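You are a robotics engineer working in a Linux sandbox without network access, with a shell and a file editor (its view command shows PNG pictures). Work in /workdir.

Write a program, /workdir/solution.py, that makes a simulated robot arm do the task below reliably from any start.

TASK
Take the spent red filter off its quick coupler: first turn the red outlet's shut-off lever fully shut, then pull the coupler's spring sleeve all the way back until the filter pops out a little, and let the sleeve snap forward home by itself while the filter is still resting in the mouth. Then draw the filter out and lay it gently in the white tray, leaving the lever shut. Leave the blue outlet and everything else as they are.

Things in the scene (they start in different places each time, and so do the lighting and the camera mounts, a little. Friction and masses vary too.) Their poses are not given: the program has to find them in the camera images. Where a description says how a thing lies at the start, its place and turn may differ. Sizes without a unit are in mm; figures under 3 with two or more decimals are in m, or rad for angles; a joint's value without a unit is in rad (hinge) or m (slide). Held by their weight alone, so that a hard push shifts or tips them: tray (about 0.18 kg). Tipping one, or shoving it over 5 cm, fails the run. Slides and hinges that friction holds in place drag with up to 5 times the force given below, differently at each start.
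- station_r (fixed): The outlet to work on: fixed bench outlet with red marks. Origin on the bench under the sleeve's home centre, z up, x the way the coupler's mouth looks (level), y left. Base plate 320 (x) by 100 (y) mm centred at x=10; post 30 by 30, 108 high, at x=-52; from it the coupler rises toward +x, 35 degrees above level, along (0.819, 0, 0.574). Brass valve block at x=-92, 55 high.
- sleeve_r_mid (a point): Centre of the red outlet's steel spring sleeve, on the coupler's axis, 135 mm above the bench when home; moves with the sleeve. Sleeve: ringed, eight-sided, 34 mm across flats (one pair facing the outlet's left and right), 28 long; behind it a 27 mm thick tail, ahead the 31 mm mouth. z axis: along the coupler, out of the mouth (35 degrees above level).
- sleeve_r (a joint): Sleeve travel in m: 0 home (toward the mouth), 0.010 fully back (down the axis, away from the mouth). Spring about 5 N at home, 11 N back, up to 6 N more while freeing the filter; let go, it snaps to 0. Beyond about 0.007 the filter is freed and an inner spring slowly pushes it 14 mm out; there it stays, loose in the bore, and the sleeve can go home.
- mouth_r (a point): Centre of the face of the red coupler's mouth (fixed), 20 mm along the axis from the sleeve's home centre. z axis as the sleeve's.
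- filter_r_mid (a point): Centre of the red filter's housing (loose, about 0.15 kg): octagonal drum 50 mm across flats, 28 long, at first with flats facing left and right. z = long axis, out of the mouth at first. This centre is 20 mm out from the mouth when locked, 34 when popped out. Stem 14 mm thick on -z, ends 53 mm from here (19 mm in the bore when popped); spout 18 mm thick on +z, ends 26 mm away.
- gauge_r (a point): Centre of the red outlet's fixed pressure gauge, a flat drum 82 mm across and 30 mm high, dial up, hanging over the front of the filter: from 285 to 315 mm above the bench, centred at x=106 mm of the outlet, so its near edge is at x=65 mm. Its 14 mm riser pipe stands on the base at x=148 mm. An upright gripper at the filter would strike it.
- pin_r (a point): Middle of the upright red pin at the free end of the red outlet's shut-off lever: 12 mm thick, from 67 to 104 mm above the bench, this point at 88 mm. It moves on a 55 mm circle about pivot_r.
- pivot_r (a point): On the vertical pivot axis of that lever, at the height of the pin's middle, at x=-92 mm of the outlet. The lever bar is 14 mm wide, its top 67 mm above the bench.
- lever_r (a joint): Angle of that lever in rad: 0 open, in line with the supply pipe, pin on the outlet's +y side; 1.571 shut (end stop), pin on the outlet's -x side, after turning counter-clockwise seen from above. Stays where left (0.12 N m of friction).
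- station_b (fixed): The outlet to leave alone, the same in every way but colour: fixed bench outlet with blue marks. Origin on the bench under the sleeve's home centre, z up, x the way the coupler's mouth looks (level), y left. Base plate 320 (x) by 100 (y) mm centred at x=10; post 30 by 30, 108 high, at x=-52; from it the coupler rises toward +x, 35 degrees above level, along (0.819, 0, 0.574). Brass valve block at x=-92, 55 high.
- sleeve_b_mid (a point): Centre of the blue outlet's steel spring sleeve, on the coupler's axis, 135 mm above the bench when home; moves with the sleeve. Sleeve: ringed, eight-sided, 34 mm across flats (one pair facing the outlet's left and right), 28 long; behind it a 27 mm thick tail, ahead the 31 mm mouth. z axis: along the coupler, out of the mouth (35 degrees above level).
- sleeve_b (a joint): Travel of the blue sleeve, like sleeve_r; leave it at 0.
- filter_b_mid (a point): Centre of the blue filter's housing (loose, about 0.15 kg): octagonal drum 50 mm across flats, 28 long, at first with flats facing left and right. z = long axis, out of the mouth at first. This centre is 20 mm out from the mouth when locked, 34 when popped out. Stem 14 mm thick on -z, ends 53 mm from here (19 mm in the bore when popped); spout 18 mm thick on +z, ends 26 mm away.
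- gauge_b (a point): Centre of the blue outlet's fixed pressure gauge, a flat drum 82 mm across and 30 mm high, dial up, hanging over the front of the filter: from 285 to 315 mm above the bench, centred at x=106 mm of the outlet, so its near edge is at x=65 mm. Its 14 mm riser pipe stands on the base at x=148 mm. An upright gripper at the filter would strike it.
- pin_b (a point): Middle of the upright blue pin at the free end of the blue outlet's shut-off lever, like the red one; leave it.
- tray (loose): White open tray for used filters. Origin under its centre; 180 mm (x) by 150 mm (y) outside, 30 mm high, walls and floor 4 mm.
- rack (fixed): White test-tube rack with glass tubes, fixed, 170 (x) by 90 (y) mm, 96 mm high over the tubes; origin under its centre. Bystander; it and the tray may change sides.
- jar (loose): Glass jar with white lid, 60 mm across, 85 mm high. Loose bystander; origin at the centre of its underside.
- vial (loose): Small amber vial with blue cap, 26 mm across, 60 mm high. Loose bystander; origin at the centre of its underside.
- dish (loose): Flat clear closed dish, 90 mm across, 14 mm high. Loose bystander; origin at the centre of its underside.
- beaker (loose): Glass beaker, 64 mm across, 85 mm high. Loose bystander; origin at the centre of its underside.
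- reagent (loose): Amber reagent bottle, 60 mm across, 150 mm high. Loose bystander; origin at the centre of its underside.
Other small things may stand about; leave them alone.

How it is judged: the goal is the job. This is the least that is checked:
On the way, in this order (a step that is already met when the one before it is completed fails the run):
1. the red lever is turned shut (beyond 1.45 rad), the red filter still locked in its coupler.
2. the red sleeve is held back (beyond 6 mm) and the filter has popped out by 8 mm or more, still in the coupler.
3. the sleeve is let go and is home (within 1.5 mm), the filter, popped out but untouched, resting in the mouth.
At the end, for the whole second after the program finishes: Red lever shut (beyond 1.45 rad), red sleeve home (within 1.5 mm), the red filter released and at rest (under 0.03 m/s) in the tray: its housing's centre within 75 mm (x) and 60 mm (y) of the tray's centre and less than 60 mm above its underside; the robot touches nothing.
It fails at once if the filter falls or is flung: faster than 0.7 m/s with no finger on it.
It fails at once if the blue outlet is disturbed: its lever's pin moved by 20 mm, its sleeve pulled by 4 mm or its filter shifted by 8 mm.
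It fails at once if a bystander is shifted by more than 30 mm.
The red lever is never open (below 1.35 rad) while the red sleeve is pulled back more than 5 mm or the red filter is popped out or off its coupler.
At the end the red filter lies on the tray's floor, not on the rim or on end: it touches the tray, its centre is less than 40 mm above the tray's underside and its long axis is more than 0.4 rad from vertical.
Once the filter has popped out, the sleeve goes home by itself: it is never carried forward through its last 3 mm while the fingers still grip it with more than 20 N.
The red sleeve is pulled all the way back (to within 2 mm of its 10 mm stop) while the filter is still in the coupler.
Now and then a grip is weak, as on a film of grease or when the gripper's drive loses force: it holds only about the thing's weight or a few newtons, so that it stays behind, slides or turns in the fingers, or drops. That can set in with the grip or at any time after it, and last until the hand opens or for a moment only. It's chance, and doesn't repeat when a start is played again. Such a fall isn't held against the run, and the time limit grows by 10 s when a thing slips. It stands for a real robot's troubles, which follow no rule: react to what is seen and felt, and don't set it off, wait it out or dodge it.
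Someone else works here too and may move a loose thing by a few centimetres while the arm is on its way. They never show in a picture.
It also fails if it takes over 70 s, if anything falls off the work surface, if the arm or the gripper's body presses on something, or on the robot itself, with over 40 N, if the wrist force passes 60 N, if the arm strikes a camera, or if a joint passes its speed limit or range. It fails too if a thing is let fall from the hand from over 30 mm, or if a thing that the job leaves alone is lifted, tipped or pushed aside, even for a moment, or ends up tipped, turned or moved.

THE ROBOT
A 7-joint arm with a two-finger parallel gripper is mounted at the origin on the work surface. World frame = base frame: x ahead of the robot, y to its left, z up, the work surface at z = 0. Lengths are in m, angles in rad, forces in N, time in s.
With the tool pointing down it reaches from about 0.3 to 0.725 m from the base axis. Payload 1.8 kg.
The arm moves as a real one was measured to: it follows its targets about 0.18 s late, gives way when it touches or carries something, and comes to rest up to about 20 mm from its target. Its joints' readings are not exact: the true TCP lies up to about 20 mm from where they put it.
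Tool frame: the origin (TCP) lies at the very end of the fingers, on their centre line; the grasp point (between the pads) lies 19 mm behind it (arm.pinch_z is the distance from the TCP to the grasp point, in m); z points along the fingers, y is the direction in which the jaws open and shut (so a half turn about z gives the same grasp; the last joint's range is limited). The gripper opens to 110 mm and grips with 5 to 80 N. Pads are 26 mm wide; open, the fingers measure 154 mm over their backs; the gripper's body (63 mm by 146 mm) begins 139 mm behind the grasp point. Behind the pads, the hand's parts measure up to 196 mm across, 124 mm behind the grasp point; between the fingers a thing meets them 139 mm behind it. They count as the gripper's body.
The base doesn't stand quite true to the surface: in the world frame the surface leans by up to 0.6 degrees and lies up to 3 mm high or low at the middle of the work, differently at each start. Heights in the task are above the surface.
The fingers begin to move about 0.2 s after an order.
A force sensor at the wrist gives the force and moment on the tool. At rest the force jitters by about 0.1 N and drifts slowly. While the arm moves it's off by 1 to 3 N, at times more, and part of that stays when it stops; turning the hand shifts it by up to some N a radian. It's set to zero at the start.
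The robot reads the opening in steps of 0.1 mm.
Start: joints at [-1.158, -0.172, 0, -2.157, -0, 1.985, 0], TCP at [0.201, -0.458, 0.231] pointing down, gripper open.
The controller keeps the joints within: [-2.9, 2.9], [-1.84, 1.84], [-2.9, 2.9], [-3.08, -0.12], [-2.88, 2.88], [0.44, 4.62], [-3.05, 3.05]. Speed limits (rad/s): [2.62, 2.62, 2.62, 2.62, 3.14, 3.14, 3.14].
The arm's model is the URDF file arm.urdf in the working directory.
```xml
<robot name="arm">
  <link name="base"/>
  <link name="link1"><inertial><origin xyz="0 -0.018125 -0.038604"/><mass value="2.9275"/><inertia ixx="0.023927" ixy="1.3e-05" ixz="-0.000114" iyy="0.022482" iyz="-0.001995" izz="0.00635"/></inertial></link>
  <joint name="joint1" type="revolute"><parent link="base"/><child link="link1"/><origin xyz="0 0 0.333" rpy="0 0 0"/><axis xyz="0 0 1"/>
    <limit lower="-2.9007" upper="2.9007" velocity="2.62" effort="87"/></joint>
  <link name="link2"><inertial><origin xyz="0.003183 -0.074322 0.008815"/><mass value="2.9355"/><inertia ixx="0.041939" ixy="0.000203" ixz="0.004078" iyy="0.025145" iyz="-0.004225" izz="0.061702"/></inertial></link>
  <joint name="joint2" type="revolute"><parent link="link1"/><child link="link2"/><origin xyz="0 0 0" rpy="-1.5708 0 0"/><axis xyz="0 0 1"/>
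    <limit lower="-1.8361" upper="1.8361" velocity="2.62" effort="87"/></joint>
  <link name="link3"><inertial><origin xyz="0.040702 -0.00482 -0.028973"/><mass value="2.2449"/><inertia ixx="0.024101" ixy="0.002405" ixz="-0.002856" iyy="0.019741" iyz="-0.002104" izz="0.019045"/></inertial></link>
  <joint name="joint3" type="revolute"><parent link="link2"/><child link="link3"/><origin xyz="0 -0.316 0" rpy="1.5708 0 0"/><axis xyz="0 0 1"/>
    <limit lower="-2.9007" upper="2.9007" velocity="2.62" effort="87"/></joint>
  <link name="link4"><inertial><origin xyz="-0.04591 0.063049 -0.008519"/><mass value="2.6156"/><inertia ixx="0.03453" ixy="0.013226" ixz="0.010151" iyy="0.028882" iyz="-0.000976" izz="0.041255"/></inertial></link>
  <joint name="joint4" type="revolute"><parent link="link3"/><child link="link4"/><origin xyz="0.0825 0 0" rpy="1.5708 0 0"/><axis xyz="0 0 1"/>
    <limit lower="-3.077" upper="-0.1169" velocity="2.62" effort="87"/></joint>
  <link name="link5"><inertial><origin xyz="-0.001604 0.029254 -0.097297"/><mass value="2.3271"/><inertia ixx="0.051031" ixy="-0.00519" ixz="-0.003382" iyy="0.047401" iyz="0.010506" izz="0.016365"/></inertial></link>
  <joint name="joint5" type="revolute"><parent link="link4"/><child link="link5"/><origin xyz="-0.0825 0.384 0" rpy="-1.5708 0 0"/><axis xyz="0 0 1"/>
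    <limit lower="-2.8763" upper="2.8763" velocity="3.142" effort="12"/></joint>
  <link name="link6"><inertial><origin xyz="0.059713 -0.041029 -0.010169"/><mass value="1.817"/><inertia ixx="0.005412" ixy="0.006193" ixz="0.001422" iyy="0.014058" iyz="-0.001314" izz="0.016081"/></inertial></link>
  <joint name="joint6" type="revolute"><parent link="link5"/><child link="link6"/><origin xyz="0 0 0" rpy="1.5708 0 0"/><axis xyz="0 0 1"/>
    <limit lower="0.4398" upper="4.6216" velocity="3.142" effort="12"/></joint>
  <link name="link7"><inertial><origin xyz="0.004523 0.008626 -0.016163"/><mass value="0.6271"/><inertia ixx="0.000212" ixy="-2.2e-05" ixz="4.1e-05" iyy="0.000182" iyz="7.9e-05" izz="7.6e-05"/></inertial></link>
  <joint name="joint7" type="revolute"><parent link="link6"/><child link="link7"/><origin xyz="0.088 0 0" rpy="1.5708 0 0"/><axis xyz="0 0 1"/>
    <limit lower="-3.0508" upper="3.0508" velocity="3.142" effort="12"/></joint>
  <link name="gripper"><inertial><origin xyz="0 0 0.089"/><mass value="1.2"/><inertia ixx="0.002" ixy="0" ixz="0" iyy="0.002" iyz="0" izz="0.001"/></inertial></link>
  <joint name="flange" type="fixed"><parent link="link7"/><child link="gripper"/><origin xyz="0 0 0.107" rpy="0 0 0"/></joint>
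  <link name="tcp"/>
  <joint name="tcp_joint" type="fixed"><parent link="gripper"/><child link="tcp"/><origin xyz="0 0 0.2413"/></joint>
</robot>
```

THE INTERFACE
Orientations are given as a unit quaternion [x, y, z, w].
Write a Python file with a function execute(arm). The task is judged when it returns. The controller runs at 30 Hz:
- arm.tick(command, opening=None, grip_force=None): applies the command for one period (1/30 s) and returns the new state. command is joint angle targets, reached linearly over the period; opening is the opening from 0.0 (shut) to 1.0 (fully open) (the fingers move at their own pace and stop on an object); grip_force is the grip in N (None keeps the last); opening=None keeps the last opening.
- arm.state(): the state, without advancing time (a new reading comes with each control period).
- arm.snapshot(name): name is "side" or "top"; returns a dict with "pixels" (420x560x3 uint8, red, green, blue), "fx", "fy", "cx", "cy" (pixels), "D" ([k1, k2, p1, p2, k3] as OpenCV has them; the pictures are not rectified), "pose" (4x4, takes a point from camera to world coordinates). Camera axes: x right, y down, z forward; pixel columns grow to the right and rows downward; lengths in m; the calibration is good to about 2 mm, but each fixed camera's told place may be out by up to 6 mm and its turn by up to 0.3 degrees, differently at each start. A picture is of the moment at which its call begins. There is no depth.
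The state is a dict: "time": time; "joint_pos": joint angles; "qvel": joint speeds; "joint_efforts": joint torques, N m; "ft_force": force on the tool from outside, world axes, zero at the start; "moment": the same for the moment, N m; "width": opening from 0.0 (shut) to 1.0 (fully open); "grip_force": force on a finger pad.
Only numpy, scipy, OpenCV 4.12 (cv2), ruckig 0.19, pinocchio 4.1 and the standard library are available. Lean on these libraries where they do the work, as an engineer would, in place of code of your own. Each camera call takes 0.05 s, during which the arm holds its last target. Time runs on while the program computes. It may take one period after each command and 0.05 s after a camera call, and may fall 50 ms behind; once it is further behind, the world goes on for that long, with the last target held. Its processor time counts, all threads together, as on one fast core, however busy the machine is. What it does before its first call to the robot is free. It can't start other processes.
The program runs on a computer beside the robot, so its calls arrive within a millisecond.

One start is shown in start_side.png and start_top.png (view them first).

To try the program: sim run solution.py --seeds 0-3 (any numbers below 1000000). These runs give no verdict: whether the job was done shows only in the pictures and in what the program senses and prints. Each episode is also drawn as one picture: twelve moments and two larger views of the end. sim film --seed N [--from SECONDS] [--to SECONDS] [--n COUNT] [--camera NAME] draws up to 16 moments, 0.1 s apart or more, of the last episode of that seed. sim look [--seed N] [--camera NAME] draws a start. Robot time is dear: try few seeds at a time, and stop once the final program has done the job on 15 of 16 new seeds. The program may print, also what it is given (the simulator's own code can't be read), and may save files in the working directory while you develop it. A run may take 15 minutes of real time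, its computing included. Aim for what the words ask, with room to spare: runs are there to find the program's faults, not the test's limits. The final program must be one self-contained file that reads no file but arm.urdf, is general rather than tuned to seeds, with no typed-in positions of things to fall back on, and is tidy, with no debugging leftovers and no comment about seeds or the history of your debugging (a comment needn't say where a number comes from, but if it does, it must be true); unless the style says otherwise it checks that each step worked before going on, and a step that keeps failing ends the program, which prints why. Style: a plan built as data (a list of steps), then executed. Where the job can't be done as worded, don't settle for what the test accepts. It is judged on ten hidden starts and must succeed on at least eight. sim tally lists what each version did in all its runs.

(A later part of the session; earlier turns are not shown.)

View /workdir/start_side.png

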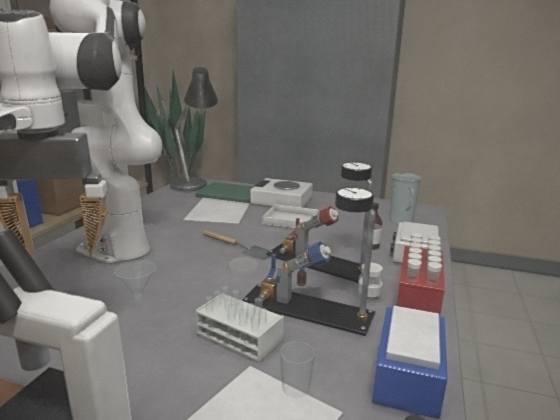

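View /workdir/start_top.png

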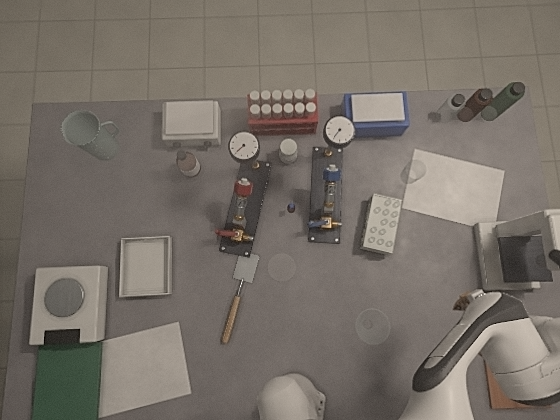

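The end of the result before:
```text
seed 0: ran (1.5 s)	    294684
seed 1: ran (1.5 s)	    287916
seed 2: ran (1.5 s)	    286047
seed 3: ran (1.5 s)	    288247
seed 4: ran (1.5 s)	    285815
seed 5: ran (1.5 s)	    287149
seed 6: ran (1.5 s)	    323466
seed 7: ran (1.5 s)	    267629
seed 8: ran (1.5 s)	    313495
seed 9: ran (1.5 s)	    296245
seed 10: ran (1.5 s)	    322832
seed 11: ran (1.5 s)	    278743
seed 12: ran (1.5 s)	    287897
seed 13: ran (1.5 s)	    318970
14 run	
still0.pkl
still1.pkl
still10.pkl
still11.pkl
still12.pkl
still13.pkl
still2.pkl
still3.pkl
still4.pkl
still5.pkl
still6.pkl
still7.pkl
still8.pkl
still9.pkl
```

```bash
cd /workdir; cat > vis.py <<'E'
import numpy as np, cv2
from scipy.spatial.transform import Rotation as Rot
class View:
    def __init__(s, shots):
        a=shots[0]; s.rgb=np.mean([x['pixels'] for x in shots],axis=0,dtype=np.float32)
        s.f=np.array([a['fx'],a['fy']]); s.c=np.array([a['cx'],a['cy']]); s.D=np.asarray(a['D']); s.T=np.array(a['pose'])
    def project(s,P):
        p=(P-s.T[:3,3])@s.T[:3,:3]; u=p[...,:2]/p[...,2:]; r=(u*u).sum(-1,keepdims=True)
        return u*(1+s.D[0]*r)*s.f+s.c
    def plan(s,img,z,x0,x1,y0,y1,res):
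        X,Y=np.meshgrid(np.arange(x0,x1,res),np.arange(y0,y1,res),indexing='ij')
        uv=s.project(np.dstack([X,Y,np.full_like(X,z)])).astype(np.float32)
        return cv2.remap(img,uv,None,cv2.INTER_CUBIC)
def sample(img,uv):
    return cv2.remap(img,uv.reshape(-1,uv.shape[-2],2).astype(np.float32),None,cv2.INTER_LINEAR,borderMode=cv2.BORDER_REPLICATE).reshape(uv.shape[:-1])
def coarse(v):
    g=np.log(v.rgb.mean(2)+10); res=.003
    im=v.plan(g,.315,.3,.95,-.5,.5,res)
    r=np.hypot(*np.mgrid[-16:17,-16:17])*res
    k=(r<.032)/(r<.032).sum()-(abs(r-.040)<.002)/(abs(r-.040)<.002).sum()
    sc=cv2.filter2D(im,-1,k); out=[]
    for _ in range(2):
        i,j=np.unravel_index(sc.argmax(),sc.shape); s0=sc[i,j]; cv2.circle(sc,(int(j),int(i)),25,-9,-1)
        d=np.array([.3+i*res,-.5+j*res]); yaw=np.arange(-1,1,.01)
        def world(p):
            p=np.array(p); c,s=np.cos(yaw)[:,None],np.sin(yaw)[:,None]
            x=p[:,0]-.106
            return np.dstack([d[0]+c*x-s*p[:,1],d[1]+s*x+c*p[:,1],p[:,2]+0*c])
        xs=np.linspace(-.14,.16,30)
        e=sample(g,v.project(world([(x,y,.005) for x in xs for y in(-.058,.058)]))).mean(1)-sample(g,v.project(world([(x,y,.005) for x in xs for y in(-.042,.042)]))).mean(1)
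        b=e.argmax()
        rb=sample((v.rgb[...,0]-v.rgb[...,2])/(v.rgb.sum(2)+30),v.project(world([(.033+a,y,.18) for a in(-.01,0,.01) for y in (-.01,0,.01)])))[b].mean()
        out.append((rb,d[0]-.106*np.cos(yaw[b]),d[1]-.106*np.sin(yaw[b]),yaw[b],s0,e[b]))
    return sorted(out,reverse=True),sc.max()
if __name__=='__main__':
    import pickle
    for s in range(14):
        d=pickle.load(open(f'data/still{s}.pkl','rb')); o,n=coarse(View(d['top'])); print(s,*np.round(o,3),round(n,2))
E
python3 vis.py
```

```text
0 [ 0.189  0.471  0.198 -0.1    1.268  0.405] [-0.088  0.625 -0.115 -0.21   1.311  0.525] 0.38
1 [ 0.178  0.523 -0.244  0.19   0.991  0.236] [-0.06   0.573  0.161 -0.15   1.222  0.503] 0.4
2 [ 0.208  0.506  0.122 -0.42   1.206  0.459] [-0.079  0.608 -0.095 -0.06   1.473  0.58 ] 0.42
3 [ 0.189  0.569 -0.141  0.07   1.449  0.705] [-0.114  0.55   0.151 -0.2    1.23   0.473] 0.46
4 [ 0.176  0.553  0.033 -0.19   1.165  0.547] [-0.045  0.598 -0.14  -0.17   1.222  0.597] 0.37
5 [ 0.156  0.564 -0.223 -0.55   1.171  0.689] [-0.109  0.606  0.134  0.13   1.421  0.66 ] 0.41
6 [0.136 0.618 0.097 0.44  0.982 0.521] [-0.042  0.585 -0.151  0.1    1.018  0.455] 0.35
7 [ 0.196  0.566 -0.186 -0.34   1.337  0.564] [-0.083  0.56   0.046 -0.03   1.182  0.42 ] 0.4
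8 [0.186 0.555 0.126 0.12  1.215 0.562] [-0.066  0.602 -0.169  0.05   1.083  0.47 ] 0.43
9 [ 0.188  0.552 -0.223 -0.15   1.233  0.623] [-0.073  0.606  0.094  0.29   1.398  0.671] 0.41
10 [ 0.13   0.585  0.122 -0.15   0.928  0.524] [-0.092  0.581 -0.173  0.06   1.031  0.462] 0.41
11 [ 0.14   0.61  -0.098  0.38   1.184  0.494] [-0.088  0.561  0.177 -0.16   1.327  0.563] 0.42
12 [ 0.19   0.526 -0.17  -0.57   1.083  0.445] [-0.093  0.576  0.175 -0.29   1.285  0.494] 0.51
13 [ 0.156  0.528 -0.225 -0.43   0.811  0.429] [-0.084  0.563  0.168 -0.25   0.941  0.242] 0.33
```

```bash
cd /workdir; cat > mot.py <<'E'
import pinocchio as pin
class Rob:
    def __init__(s,arm):
        s.arm=arm; s.m=pin.buildModelFromUrdf('arm.urdf'); s.d=s.m.createData(); s.f=s.m.getFrameId('tcp')
        s.st=arm.state(); s.q=np.array(s.st['joint_pos']); s.log=[]; s.pics=[]
    def fk(s,q):
        pin.framesForwardKinematics(s.m,s.d,q); M=s.d.oMf[s.f]; return M.translation.copy(),M.rotation.copy()
    def ik(s,p,R,q):
        q=q.copy(); W=np.array([1,1,.3,1,1,1,1.])
        for _ in range(20):
            a,B=s.fk(q); e=np.r_[p-a,pin.log3(R@B.T)]
            if abs(e).max()<1e-6: break
            J=pin.computeFrameJacobian(s.m,s.d,q,s.f,pin.LOCAL_WORLD_ALIGNED)
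            q+=W*(J.T@np.linalg.solve((J*W)@J.T+1e-6*np.eye(6),e))
        return q
    def tick(s,o=None,g=None):
        s.st=s.arm.tick(s.q,o,g); s.log.append((s.q.copy(),s.st))
    def wait(s,t,o=None,g=None):
        for _ in range(int(t*30)): s.tick(o,g)
    def move(s,p,R,T,o=None):
        a,B=s.fk(s.q); w=pin.log3(R@B.T); n=int(T*30)
        for i in range(1,n+1):
            u=i/n; u=u**3*(10-15*u+6*u*u); s.q=s.ik(a+u*(p-a),pin.exp3(u*w)@B,s.q); s.tick(o)
    def snap(s,name):
        s.pics.append((name,s.st,{n:[s.arm.snapshot(n)] for n in('top','side')}))
        print(name,round(s.st['time'],2),np.round((s.fk(s.st['joint_pos'])[0]-s.fk(s.q)[0])*1e3,1),np.round(s.st['ft_force'],1),np.round(s.q,2))
def ori(yaw,tilt=0):
    return Rot.from_euler('ZY',[yaw,-tilt]).as_matrix()@np.diag([1.,-1,-1])
E
cat > e1.py <<'E'
def execute(arm):
    import pickle
    r=Rob(arm); r.snap('start')
    o,_=coarse(View(r.pics[0][2]['top'])); _,x,y,yaw=o[0][:4]
    Rs=Rot.from_euler('z',yaw).as_matrix(); W=lambda *p: np.array([x,y,0])+Rs@np.array(p)
    r.move(np.array([.33,-.25,.28]),ori(-.5),1.2)
    r.move(W(-.13,.055,.26),ori(yaw-np.pi/2),2,.45)
    r.move(W(-.092,.055,.16),ori(yaw-np.pi/2),1); r.wait(.8); r.snap('lever')
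    r.move(W(-.13,.02,.16),ori(yaw),1.5); r.wait(.8); r.snap('lever2')
    R=ori(yaw,np.radians(35)); p=W(0,0,.135)-R[:,2]*.085
    r.move(p,R,1.5,.7); r.wait(.8); r.snap('tilt')
    r.wait(1,0); r.snap('tilt0')
    r.wait(1,1); r.snap('tilt1')
    for ax in (0,2,1):
        r.move(p-R[:,ax]*.015,R,1); r.wait(.4); r.move(p,R,1); r.wait(.4)
    r.snap('back')
    pickle.dump((o,r.log,r.pics),open('data/e%d.pkl'%(x*1000),'wb'))
E
(sed '/^if __name__/,$d' vis.py; cat mot.py e1.py) > x1.py; sim run x1.py --seeds 0-1
```

```text
seed 0: ran (22.0 s)
  peaks (forces smoothed over 0.04 s; joint_speed as a share of its limit): {'wrist_N': 2.28, 'joint_speed': 0.66}
  printed:
    start 0.0 [0. 0. 0.] [0. 0. 0.] [-1.16 -0.16  0.   -2.16  0.    1.99  0.  ]
    lever 5.1 [-8.6 -0.4 -4.5] [ 0.4 -0.2 -0. ] [-0.25 -0.31  0.82 -2.38  0.27  2.15  2.06]
    lever2 7.5 [ 2.9  1.2 -4.4] [-0.8 -0.3  0. ] [-0.07 -0.46  0.63 -2.53  0.31  2.13  0.44]
    tilt 9.9 [-3.   3.  -7.1] [-0.8 -0.1 -0.6] [-0.01 -0.8   0.74 -2.88  0.2   2.69  0.63]
    tilt0 11.0 [-3.  3. -7.] [-0.6 -0.2 -0.6] [-0.01 -0.8   0.74 -2.88  0.2   2.69  0.63]
    tilt1 12.1 [-3.  3. -7.] [-0.8 -0.3 -0.5] [-0.01 -0.8   0.74 -2.88  0.2   2.69  0.63]
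    back 20.6 [-4.7  5.  -6.9] [-0.6 -0.3 -0.3] [-0.01 -0.8   0.74 -2.88  0.2   2.69  0.63]
seed 1: ran (22.0 s)
  peaks (forces smoothed over 0.04 s; joint_speed as a share of its limit): {'wrist_N': 2.26, 'joint_speed': 0.64}
  printed:
    start 0.0 [0. 0. 0.] [0. 0. 0.] [-1.16 -0.16  0.   -2.16  0.    1.99 -0.  ]
    lever 5.1 [-3.4  1.6 -5.4] [-0.1  0.1 -0.1] [-0.72 -0.2   0.25 -2.37  0.06  2.17  0.88]
    lever2 7.5 [ 4.4  3.8 -5. ] [0.3 1.  0.2] [-0.72 -0.22  0.15 -2.39  0.04  2.18 -0.79]
    tilt 9.9 [ 0.3 -0.5 -8.3] [-0.2  0.7  0.4] [-0.69 -0.33  0.01 -2.57  0.82  2.49 -1.48]
    tilt0 11.0 [ 0.3 -0.5 -8.3] [-0.2  0.6  0.3] [-0.69 -0.33  0.01 -2.57  0.82  2.49 -1.48]
    tilt1 12.1 [ 0.3 -0.5 -8.3] [-0.2  0.8  0.3] [-0.69 -0.33  0.01 -2.57  0.82  2.49 -1.48]
    back 20.6 [-4.9  7.5 -7.6] [-0.2  1.   0.2] [-0.69 -0.33  0.01 -2.57  0.82  2.49 -1.48]
seed 0 drawn, picture: /workdir/pics/film_18_0.png
seed 1 drawn, picture: /workdir/pics/film_18_1.png
2 run
```

```bash
cd /workdir; ls data | grep ^e; cat > v1.py <<'E'
import pickle,glob,sys
exec(open('x1.py').read())
class A:
    def state(s): return dict(joint_pos=np.zeros(7))
r=Rob(A())
for k,f in enumerate(sorted(glob.glob('data/e[0-9]*.pkl'))):
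    o,log,pics=pickle.load(open(f,'rb')); rows=[]
    for cam in('top','side'):
        row=[]
        for n,st,d in pics[1:6]:
            v=View(d[cam]); p,R=r.fk(st['joint_pos']); c=v.project(p-R[:,2]*.05)
            im=cv2.getRectSubPix(v.rgb,(100,100),tuple(np.round(c)+.5)); im=cv2.resize(im,None,fx=4,fy=4,interpolation=cv2.INTER_CUBIC)
            for sg in(-1,1):
                u=(v.project(p+sg*R[:,1]*st['width']*.055)-np.round(c)+49.5)*4-.5
                cv2.circle(im,tuple(int(a) for a in u),3,(0,255,0),-1)
            row.append(im)
        rows.append(np.hstack(row))
    cv2.imwrite(f'h{k}.png',np.clip(np.vstack(rows)[...,::-1]*1.3,0,255).astype(np.uint8))
E
python3 v1.py; python3 -c "import matplotlib"
```

View /workdir/h0.png

View /workdir/h1.png

View /workdir/pics/film_18_0.png

```text
e470.pkl
e522.pkl
Traceback (most recent call last):
  File "<string>", line 1, in <module>
    import matplotlib
ModuleNotFoundError: No module named 'matplotlib'
```

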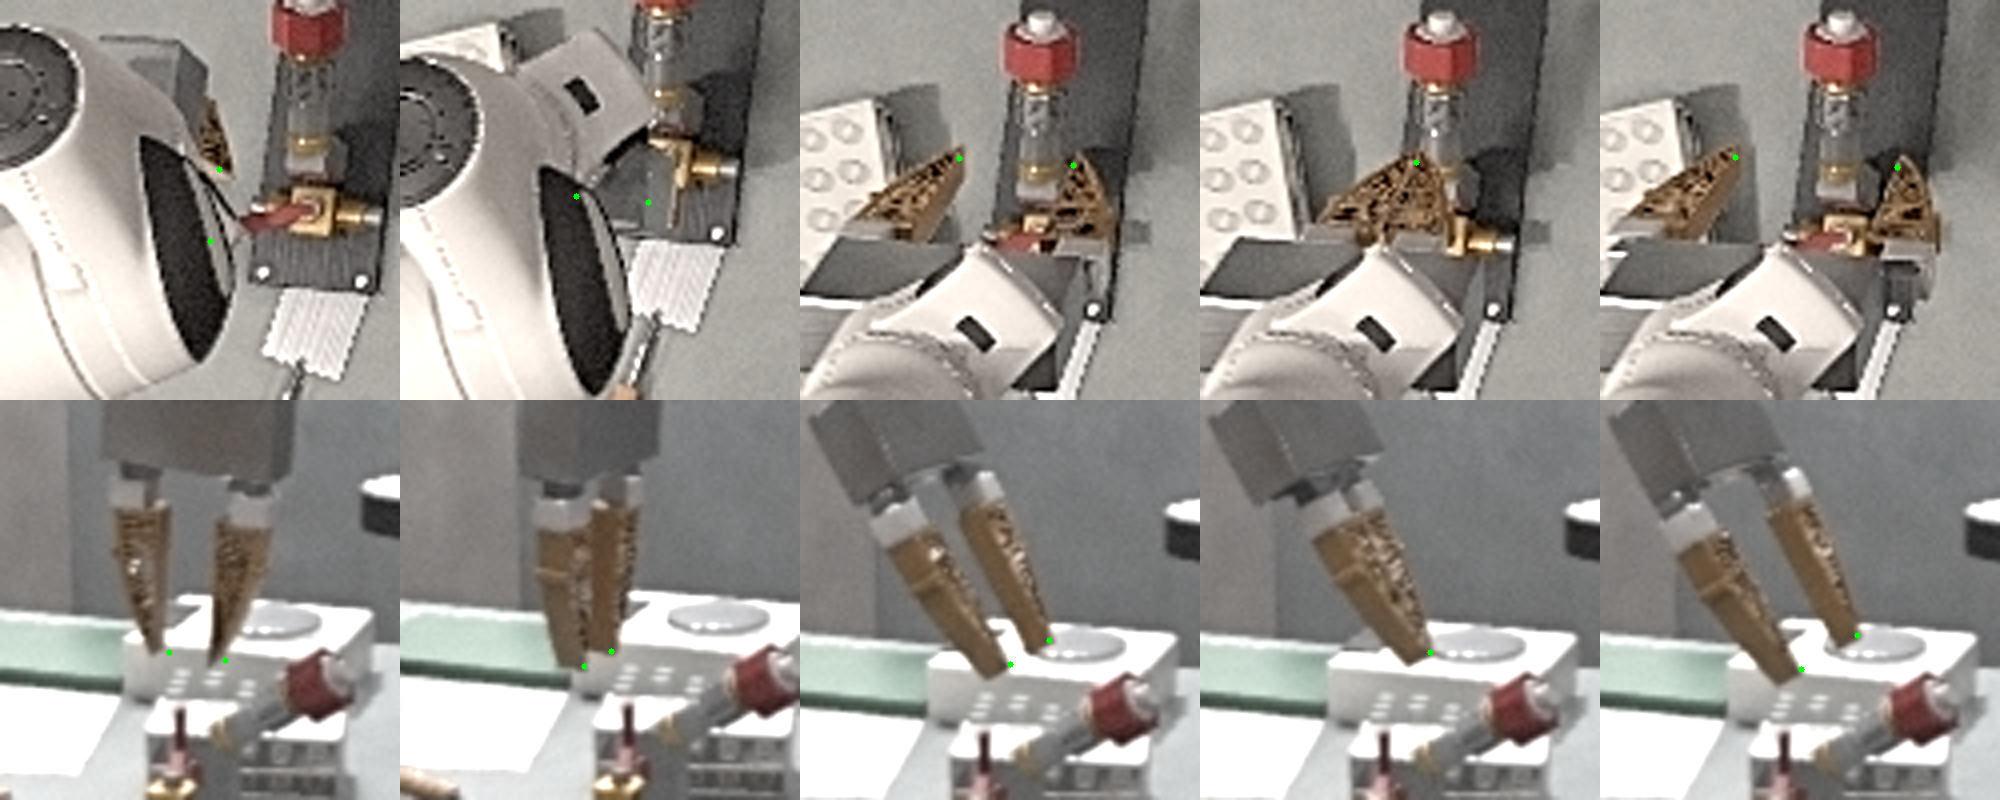

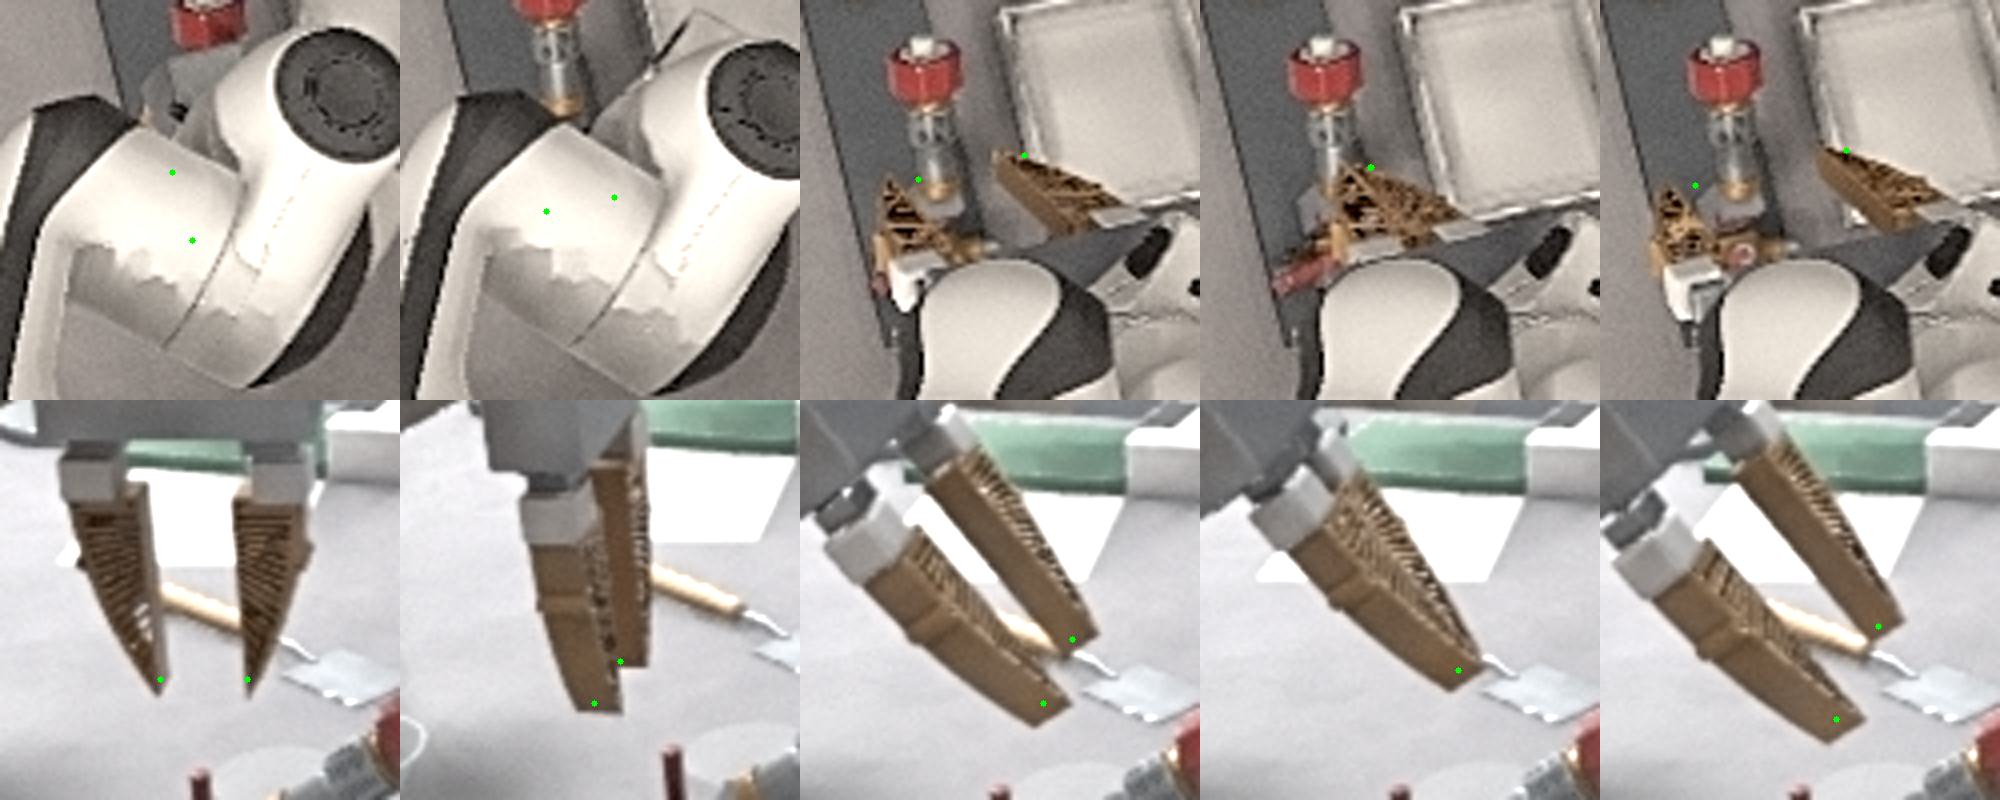

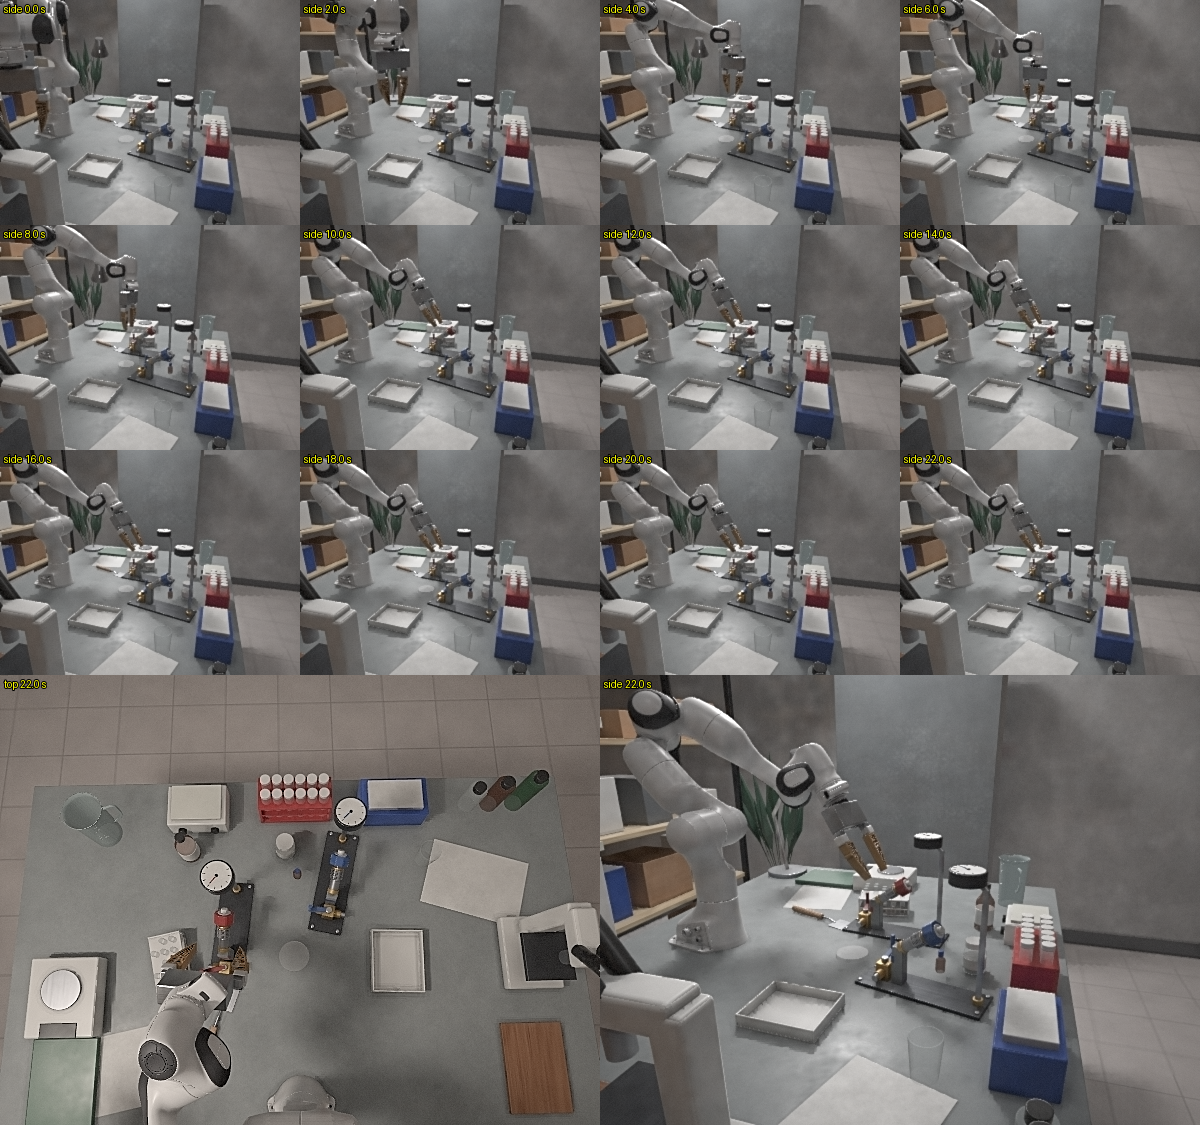

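```bash
cd /workdir; cat > v2.py <<'E'
import pickle,glob,sys
exec(open('x1.py').read())
class A:
    def state(s): return dict(joint_pos=np.zeros(7))
r=Rob(A()); np.set_printoptions(linewidth=200,suppress=True,precision=1)
o,log,pics=pickle.load(open('data/e522.pkl','rb'))
p0,R=r.fk(log[-1][0])
for q,st in log[::4]:
    if st['time']>9.8: print('%.2f'%st['time'],(r.fk(q)[0]-p0)@R*1e3,(r.fk(st['joint_pos'])[0]-p0)@R*1e3,(st['joint_pos']-q)*1e3,st['ft_force'],round(st['width']*110,1))
for n,st,d in pics: 
    q=min(log,key=lambda l:abs(l[1]['time']-st['time']))[0]; print(n,(st['joint_pos']-q)*1e3)
E
python3 v2.py
```

```text
10.03 [ 0.  0. -0.] [-4.6  0.6  6.9] [-21.   35.5  13.7  26.9 -18.8 -26.   18.5] [-0.2  0.8  0.4] 77.0
10.17 [ 0.  0. -0.] [-4.6  0.6  6.9] [-21.   35.6  13.7  26.9 -18.8 -26.   18.5] [-0.2  0.8  0.5] 77.0
10.30 [ 0.  0. -0.] [-4.6  0.6  6.9] [-21.   35.6  13.7  26.9 -18.8 -26.   18.5] [-0.3  0.8  0.3] 51.2
10.43 [ 0.  0. -0.] [-4.6  0.6  6.9] [-21.   35.6  13.7  26.9 -18.8 -26.   18.5] [-0.2  0.8  0.5] 6.3
10.57 [ 0.  0. -0.] [-4.6  0.6  6.9] [-21.   35.5  13.7  26.9 -18.8 -26.   18.5] [-0.2  0.8  0.3] 0.5
10.70 [ 0.  0. -0.] [-4.6  0.6  6.9] [-21.   35.6  13.7  26.9 -18.8 -26.   18.5] [-0.2  0.8  0.5] 0.4
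10.83 [ 0.  0. -0.] [-4.6  0.6  6.9] [-21.   35.6  13.7  26.9 -18.8 -26.   18.5] [-0.1  0.6  0.2] 0.4
10.97 [ 0.  0. -0.] [-4.6  0.6  6.9] [-21.   35.6  13.7  26.9 -18.8 -26.   18.5] [-0.2  0.8  0.4] 0.4
11.20 [ 0.  0. -0.] [-4.6  0.6  6.9] [-21.   35.6  13.7  26.8 -18.8 -26.   18.5] [-0.1  0.7  0.4] 0.4
11.33 [ 0.  0. -0.] [-4.6  0.6  6.9] [-21.   35.6  13.7  26.9 -18.8 -26.   18.5] [-0.2  0.8  0.4] 5.2
11.47 [ 0.  0. -0.] [-4.6  0.6  6.9] [-21.   35.6  13.7  26.9 -18.8 -26.   18.5] [-0.1  0.8  0.4] 52.5
11.60 [ 0.  0. -0.] [-4.6  0.6  6.9] [-21.   35.6  13.7  26.9 -18.8 -26.   18.5] [-0.2  0.9  0.4] 101.8
11.73 [ 0.  0. -0.] [-4.6  0.6  6.9] [-21.   35.6  13.7  26.9 -18.8 -26.   18.5] [-0.2  0.7  0.2] 109.5
11.87 [ 0.  0. -0.] [-4.6  0.6  6.9] [-21.   35.6  13.7  26.9 -18.8 -26.   18.5] [-0.2  0.8  0.3] 110.0
12.00 [ 0.  0. -0.] [-4.6  0.6  6.9] [-21.   35.6  13.7  26.9 -18.8 -26.   18.5] [-0.1  0.5  0.3] 110.0
12.23 [-0.  0. -0.] [-4.6  0.6  6.9] [-21.   35.6  13.7  26.9 -18.8 -26.   18.6] [-0.3  0.7  0.4] 110.0
12.37 [-0.5 -0.  -0. ] [-4.6  0.6  6.9] [-20.5  35.9  14.   27.9 -19.4 -26.1  19.9] [-0.2  0.8  0.3] 110.0
12.50 [-2.4 -0.   0. ] [-4.6  0.6  6.9] [-18.9  37.1  15.   31.4 -21.  -26.3  24.5] [-0.1  0.9  0.5] 110.0
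12.63 [-5.6 -0.   0. ] [-5.4  0.6  7.1] [-16.3  39.1  15.6  35.8 -22.8 -26.4  29.6] [-0.1  0.8  0.9] 110.0
12.77 [-9.4 -0.   0. ] [-7.7  0.5  7.3] [-13.1  40.8  14.8  38.4 -23.7 -25.9  32.3] [-0.3  0.5  0.8] 110.0
12.90 [-12.6  -0.   -0. ] [-11.    0.4   7.7] [-10.4  41.5  12.5  38.  -23.2 -25.   31.5] [0.6 0.9 0.5] 110.0
13.03 [-14.5  -0.   -0. ] [-14.4   0.    7.9] [ -8.7  40.9   9.5  34.8 -21.7 -24.   27.8] [-0.2  0.8  0.8] 110.0
13.17 [-15.  -0.  -0.] [-16.9  -0.3   8.1] [ -8.2  39.5   7.   30.6 -19.8 -23.1  23.2] [-0.2  1.   0.6] 110.0
13.30 [-15.   0.   0.] [-17.9  -0.6   8. ] [ -8.2  38.2   5.9  28.  -18.9 -22.6  20.9] [-0.1  1.   0.6] 110.0
13.43 [-15.   0.   0.] [-17.9  -0.7   7.9] [ -8.2  37.4   5.9  27.3 -18.8 -22.6  20.8] [0.  0.9 0.5] 110.0
13.57 [-15.   0.   0.] [-17.8  -0.7   7.8] [ -8.2  37.    5.9  27.3 -18.8 -22.6  20.8] [0.  0.8 0.6] 110.0
13.70 [-14.9  -0.    0. ] [-17.8  -0.7   7.7] [ -8.4  36.9   5.9  27.1 -18.6 -22.6  20.4] [-0.   0.8  0.4] 110.0
13.83 [-13.7  -0.    0. ] [-17.8  -0.7   7.7] [ -9.4  36.2   5.2  25.  -17.4 -22.5  17.4] [0.1 0.7 0.4] 110.0
13.97 [-11.1  -0.    0. ] [-17.7  -0.7   7.7] [-11.6  34.5   3.7  20.2 -14.7 -22.2  10.6] [-0.1  0.8  0.3] 110.0
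14.10 [-7.5  0.   0. ] [-17.4  -0.6   7.4] [-14.7  31.5   1.7  13.7 -11.  -21.8   1.4] [-0.2  1.   0.5] 110.0
14.23 [-3.9 -0.   0. ] [-16.7  -0.6   6.9] [-17.1  27.6  -0.4   7.1  -7.2 -21.4  -7.8] [-0.1  0.6  0.6] 110.0
14.37 [-1.3 -0.   0. ] [-15.1  -1.6   6.7] [-16.4  23.9  -1.8   2.2  -4.4 -21.  -14.6] [-0.3  0.7  0.4] 110.0
14.50 [-0.1 -0.   0. ] [-13.1  -2.6   6.6] [-13.5  21.4  -2.5   0.5  -3.2 -20.4 -17.6] [-0.4  1.2 -0.2] 110.0
14.63 [-0.  0.  0.] [-11.4  -2.9   6.5] [-11.3  21.   -2.6   1.9  -3.  -20.4 -17.9] [0.1 0.7 0.3] 110.0
14.77 [-0.  0.  0.] [-10.7  -2.8   6.3] [-10.8  21.   -2.6   2.9  -3.  -20.4 -17.9] [0.  0.8 0.4] 110.0
14.90 [-0.  0.  0.] [-10.7  -2.8   6.3] [-10.8  21.   -2.6   2.9  -3.  -20.4 -17.9] [-0.1  0.9  0.3] 110.0
15.03 [-0.  0. -0.] [-10.7  -2.8   6.3] [-10.8  21.   -2.6   2.9  -3.  -20.4 -17.9] [-0.2  0.8  0.4] 110.0
15.17 [-0.  -0.  -0.5] [-10.7  -2.8   6.3] [-10.1  22.4  -2.4   3.1  -1.9 -19.1 -18.6] [-0.2  0.8  0.4] 110.0
15.30 [ 0.   0.  -2.4] [-10.7  -2.8   6.3] [ -7.4  27.2  -2.    3.5   2.1 -14.3 -21.3] [-0.3  0.8  0.1] 110.0
15.43 [ 0.   0.  -5.6] [-10.2  -2.6   5.8] [ -3.1  34.   -1.3   4.2   8.8  -6.4 -25.6] [-0.2  0.6  0.5] 110.0
15.57 [ 0.   0.  -9.4] [-8.8 -2.2  4.4] [  2.   39.3  -0.4   4.8  16.3   2.9 -30.5] [-0.3  0.8 -0. ] 110.0
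15.70 [  0.    0.  -12.6] [-6.4 -1.5  1.9] [  6.4  40.7   0.3   5.1  22.8  11.  -34.6] [-0.3  0.4 -0.2] 110.0
15.83 [ -0.   -0.  -14.5] [-3.9 -0.5 -1. ] [  8.5  38.1   0.8   5.2  26.5  15.8 -36.9] [-0.1  0.7  0.2] 110.0
15.97 [ -0.  -0. -15.] [-2.4  0.8 -3.6] [  7.4  33.4   0.9   5.3  26.   17.1 -36.3] [-0.3  0.7  0.7] 110.0
16.10 [ -0.   0. -15.] [-1.9  1.7 -5.1] [  6.   30.3   0.9   5.3  24.7  17.2 -35.3] [-0.2  0.6  0.4] 110.0
16.23 [ -0.   0. -15.] [-1.8  1.9 -5.3] [  5.7  29.7   0.9   5.3  24.4  17.2 -35.2] [-0.2  0.8  0.2] 110.0
16.37 [ -0.   0. -15.] [-1.8  1.9 -5.3] [  5.7  29.8   0.9   5.3  24.4  17.2 -35.2] [-0.2  0.7  0.3] 110.0
16.50 [ -0.   -0.  -14.9] [-1.8  1.9 -5.3] [  5.5  29.4   0.9   5.3  24.1  16.8 -35. ] [-0.2  0.7  0.3] 110.0
16.63 [ -0.   -0.  -13.7] [-1.8  1.9 -5.3] [  3.9  26.6   0.6   5.2  21.8  13.9 -33.6] [-0.1  0.7  0.2] 110.0
16.77 [  0.    0.  -11.1] [-1.8  1.9 -5.3] [  0.3  20.2  -0.    5.   16.6   7.2 -30.2] [-0.3  0.7  0.3] 110.0
16.90 [ 0.   0.  -7.5] [-1.8  1.9 -5.3] [ -4.6  11.4  -0.9   4.5   9.4  -1.8 -25.6] [-0.1  0.8  0.3] 110.0
17.03 [ 0.   0.  -3.9] [-1.8  1.9 -5.3] [ -9.5   2.5  -1.7   3.9   2.  -10.7 -20.8] [-0.1  0.6  0.4] 110.0
17.17 [ 0.   0.  -1.3] [-2.5  1.7 -4.6] [-13.   -2.2  -2.3   3.4  -3.5 -17.2 -17.2] [-0.1  0.8  0.5] 110.0
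17.30 [-0.  -0.  -0.1] [-3.9  0.7 -2.5] [-13.4  -0.4  -2.5   3.1  -6.  -20.  -15.6] [-0.1  0.6  0.2] 110.0
17.43 [ 0.  0. -0.] [-5.1 -0.5 -0.4] [-11.8   4.   -2.5   3.1  -6.3 -20.4 -15.4] [-0.2  0.8  0.2] 110.0
17.57 [ 0.  0. -0.] [-5.8 -1.1  0.7] [-11.    6.4  -2.5   3.1  -6.2 -20.4 -15.4] [-0.1  0.8  0.3] 110.0
17.70 [ 0.  0. -0.] [-5.9 -1.1  0.8] [-10.9   6.7  -2.5   3.1  -6.2 -20.4 -15.4] [-0.1  0.9  0.3] 110.0
17.83 [-0. -0. -0.] [-5.9 -1.1  0.8] [-10.9   6.7  -2.5   3.   -6.3 -20.4 -15.4] [-0.2  0.8  0.4] 110.0
17.97 [-0.  -0.5  0. ] [-5.9 -1.1  0.8] [-11.5   8.   -2.8   4.4  -6.3 -20.8 -16.1] [-0.   0.9  0.5] 110.0
18.10 [-0.  -2.4  0. ] [-5.8 -1.2  0.8] [-13.5  12.8  -3.9   9.2  -6.6 -22.4 -18.6] [0.  0.8 0.4] 110.0
18.23 [-0.  -5.6  0. ] [-5.4 -1.7  1.1] [-15.8  20.8  -5.7  17.2  -7.1 -25.1 -22.8] [-0.2  0.6  0.6] 110.0
18.37 [ 0.  -9.4 -0. ] [-4.7 -3.2  1.8] [-16.9  30.   -7.7  26.   -7.6 -28.2 -27.8] [0.1 0.5 0.6] 110.0
18.50 [ -0.  -12.6   0. ] [-4.7 -5.9  3.3] [-16.7  38.1  -8.6  31.7  -8.  -30.8 -31.9] [-0.4  0.7  0.8] 110.0
18.63 [ -0.  -14.5   0. ] [-5.1 -9.1  5.2] [-15.3  42.9  -8.1  33.2  -8.2 -32.1 -32.4] [0.1 0.8 0.3] 110.0
18.77 [ -0. -15.   0.] [ -5.5 -11.4   6.4] [-13.   43.1  -6.9  31.1  -8.3 -31.  -30.6] [-0.   1.   0.4] 110.0
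18.90 [  0. -15.   0.] [ -5.5 -12.5   6.6] [-11.6  40.9  -6.3  28.7  -8.3 -30.1 -29.2] [-0.   0.6  0.5] 110.0
19.03 [  0. -15.   0.] [ -5.5 -12.8   6.2] [-11.5  39.1  -6.3  27.5  -8.3 -30.1 -28.9] [-0.2  0.4  0.5] 110.0
19.17 [  0. -15.   0.] [ -5.3 -12.8   6. ] [-11.5  38.2  -6.3  27.1  -8.3 -30.1 -28.8] [-0.2  0.4  0.4] 110.0
19.30 [ -0.  -14.9  -0. ] [ -5.4 -12.8   6. ] [-11.4  37.8  -6.2  26.7  -8.3 -30.  -28.6] [-0.2  0.5  0.3] 110.0
19.43 [ -0.  -13.7   0. ] [ -5.4 -12.8   6. ] [-10.   34.8  -5.6  23.8  -8.1 -29.  -26.9] [-0.1  0.5  0.4] 110.0
19.57 [ -0.  -11.1   0. ] [ -5.4 -12.6   5.9] [ -7.   28.2  -4.1  17.4  -7.8 -26.4 -23.3] [-0.   0.5  0.4] 110.0
19.70 [ 0.  -7.5  0. ] [ -5.3 -12.3   5.9] [ -2.8  19.3  -2.    8.5  -7.3 -22.3 -18.4] [-0.2  0.4  0.5] 110.0
19.83 [-0.  -3.9  0. ] [ -5.3 -11.7   5.7] [  1.3  10.3   0.   -0.4  -6.8 -17.7 -13.6] [-0.   0.6  0.2] 110.0
19.97 [-0.  -1.3  0. ] [ -5.4 -11.    5.5] [  3.6   3.8   1.5  -6.9  -6.4 -14.2 -10.2] [0.  1.  0.4] 110.0
20.10 [-0.  -0.1  0. ] [-6.1 -9.8  5. ] [  2.4   0.8   1.9  -9.9  -6.3 -13.2  -8.6] [-0.3  0.9  0. ] 110.0
20.23 [0. 0. 0.] [-6.8 -8.7  4.5] [  0.5   0.5   1.2 -10.2  -6.2 -13.1  -8.5] [-0.1  1.1  0.3] 110.0
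20.37 [0. 0. 0.] [-7.1 -8.3  4.3] [ -0.2   0.5   0.9 -10.2  -6.3 -13.1  -8.5] [-0.1  0.7  0.2] 110.0
20.50 [0. 0. 0.] [-7.1 -8.3  4.3] [ -0.2   0.5   0.9 -10.2  -6.2 -13.1  -8.5] [-0.1  0.9  0.2] 110.0
start [-0.1  0.1 -0.   0.1 -0.   0.   0.1]
lever [ -8.8  18.   -0.2   8.8  12.2 -15.1 -30.6]
lever2 [ -1.5  33.4   4.6  26.4  12.4 -16.8  12.8]
tilt [-21.   35.6  13.7  26.9 -18.8 -26.   18.5]
tilt0 [-21.   35.6  13.8  26.9 -18.8 -26.   18.5]
tilt1 [-21.   35.6  13.7  26.9 -18.8 -26.   18.5]
back [ -0.2   0.5   0.9 -10.2  -6.2 -13.1  -8.5]
```

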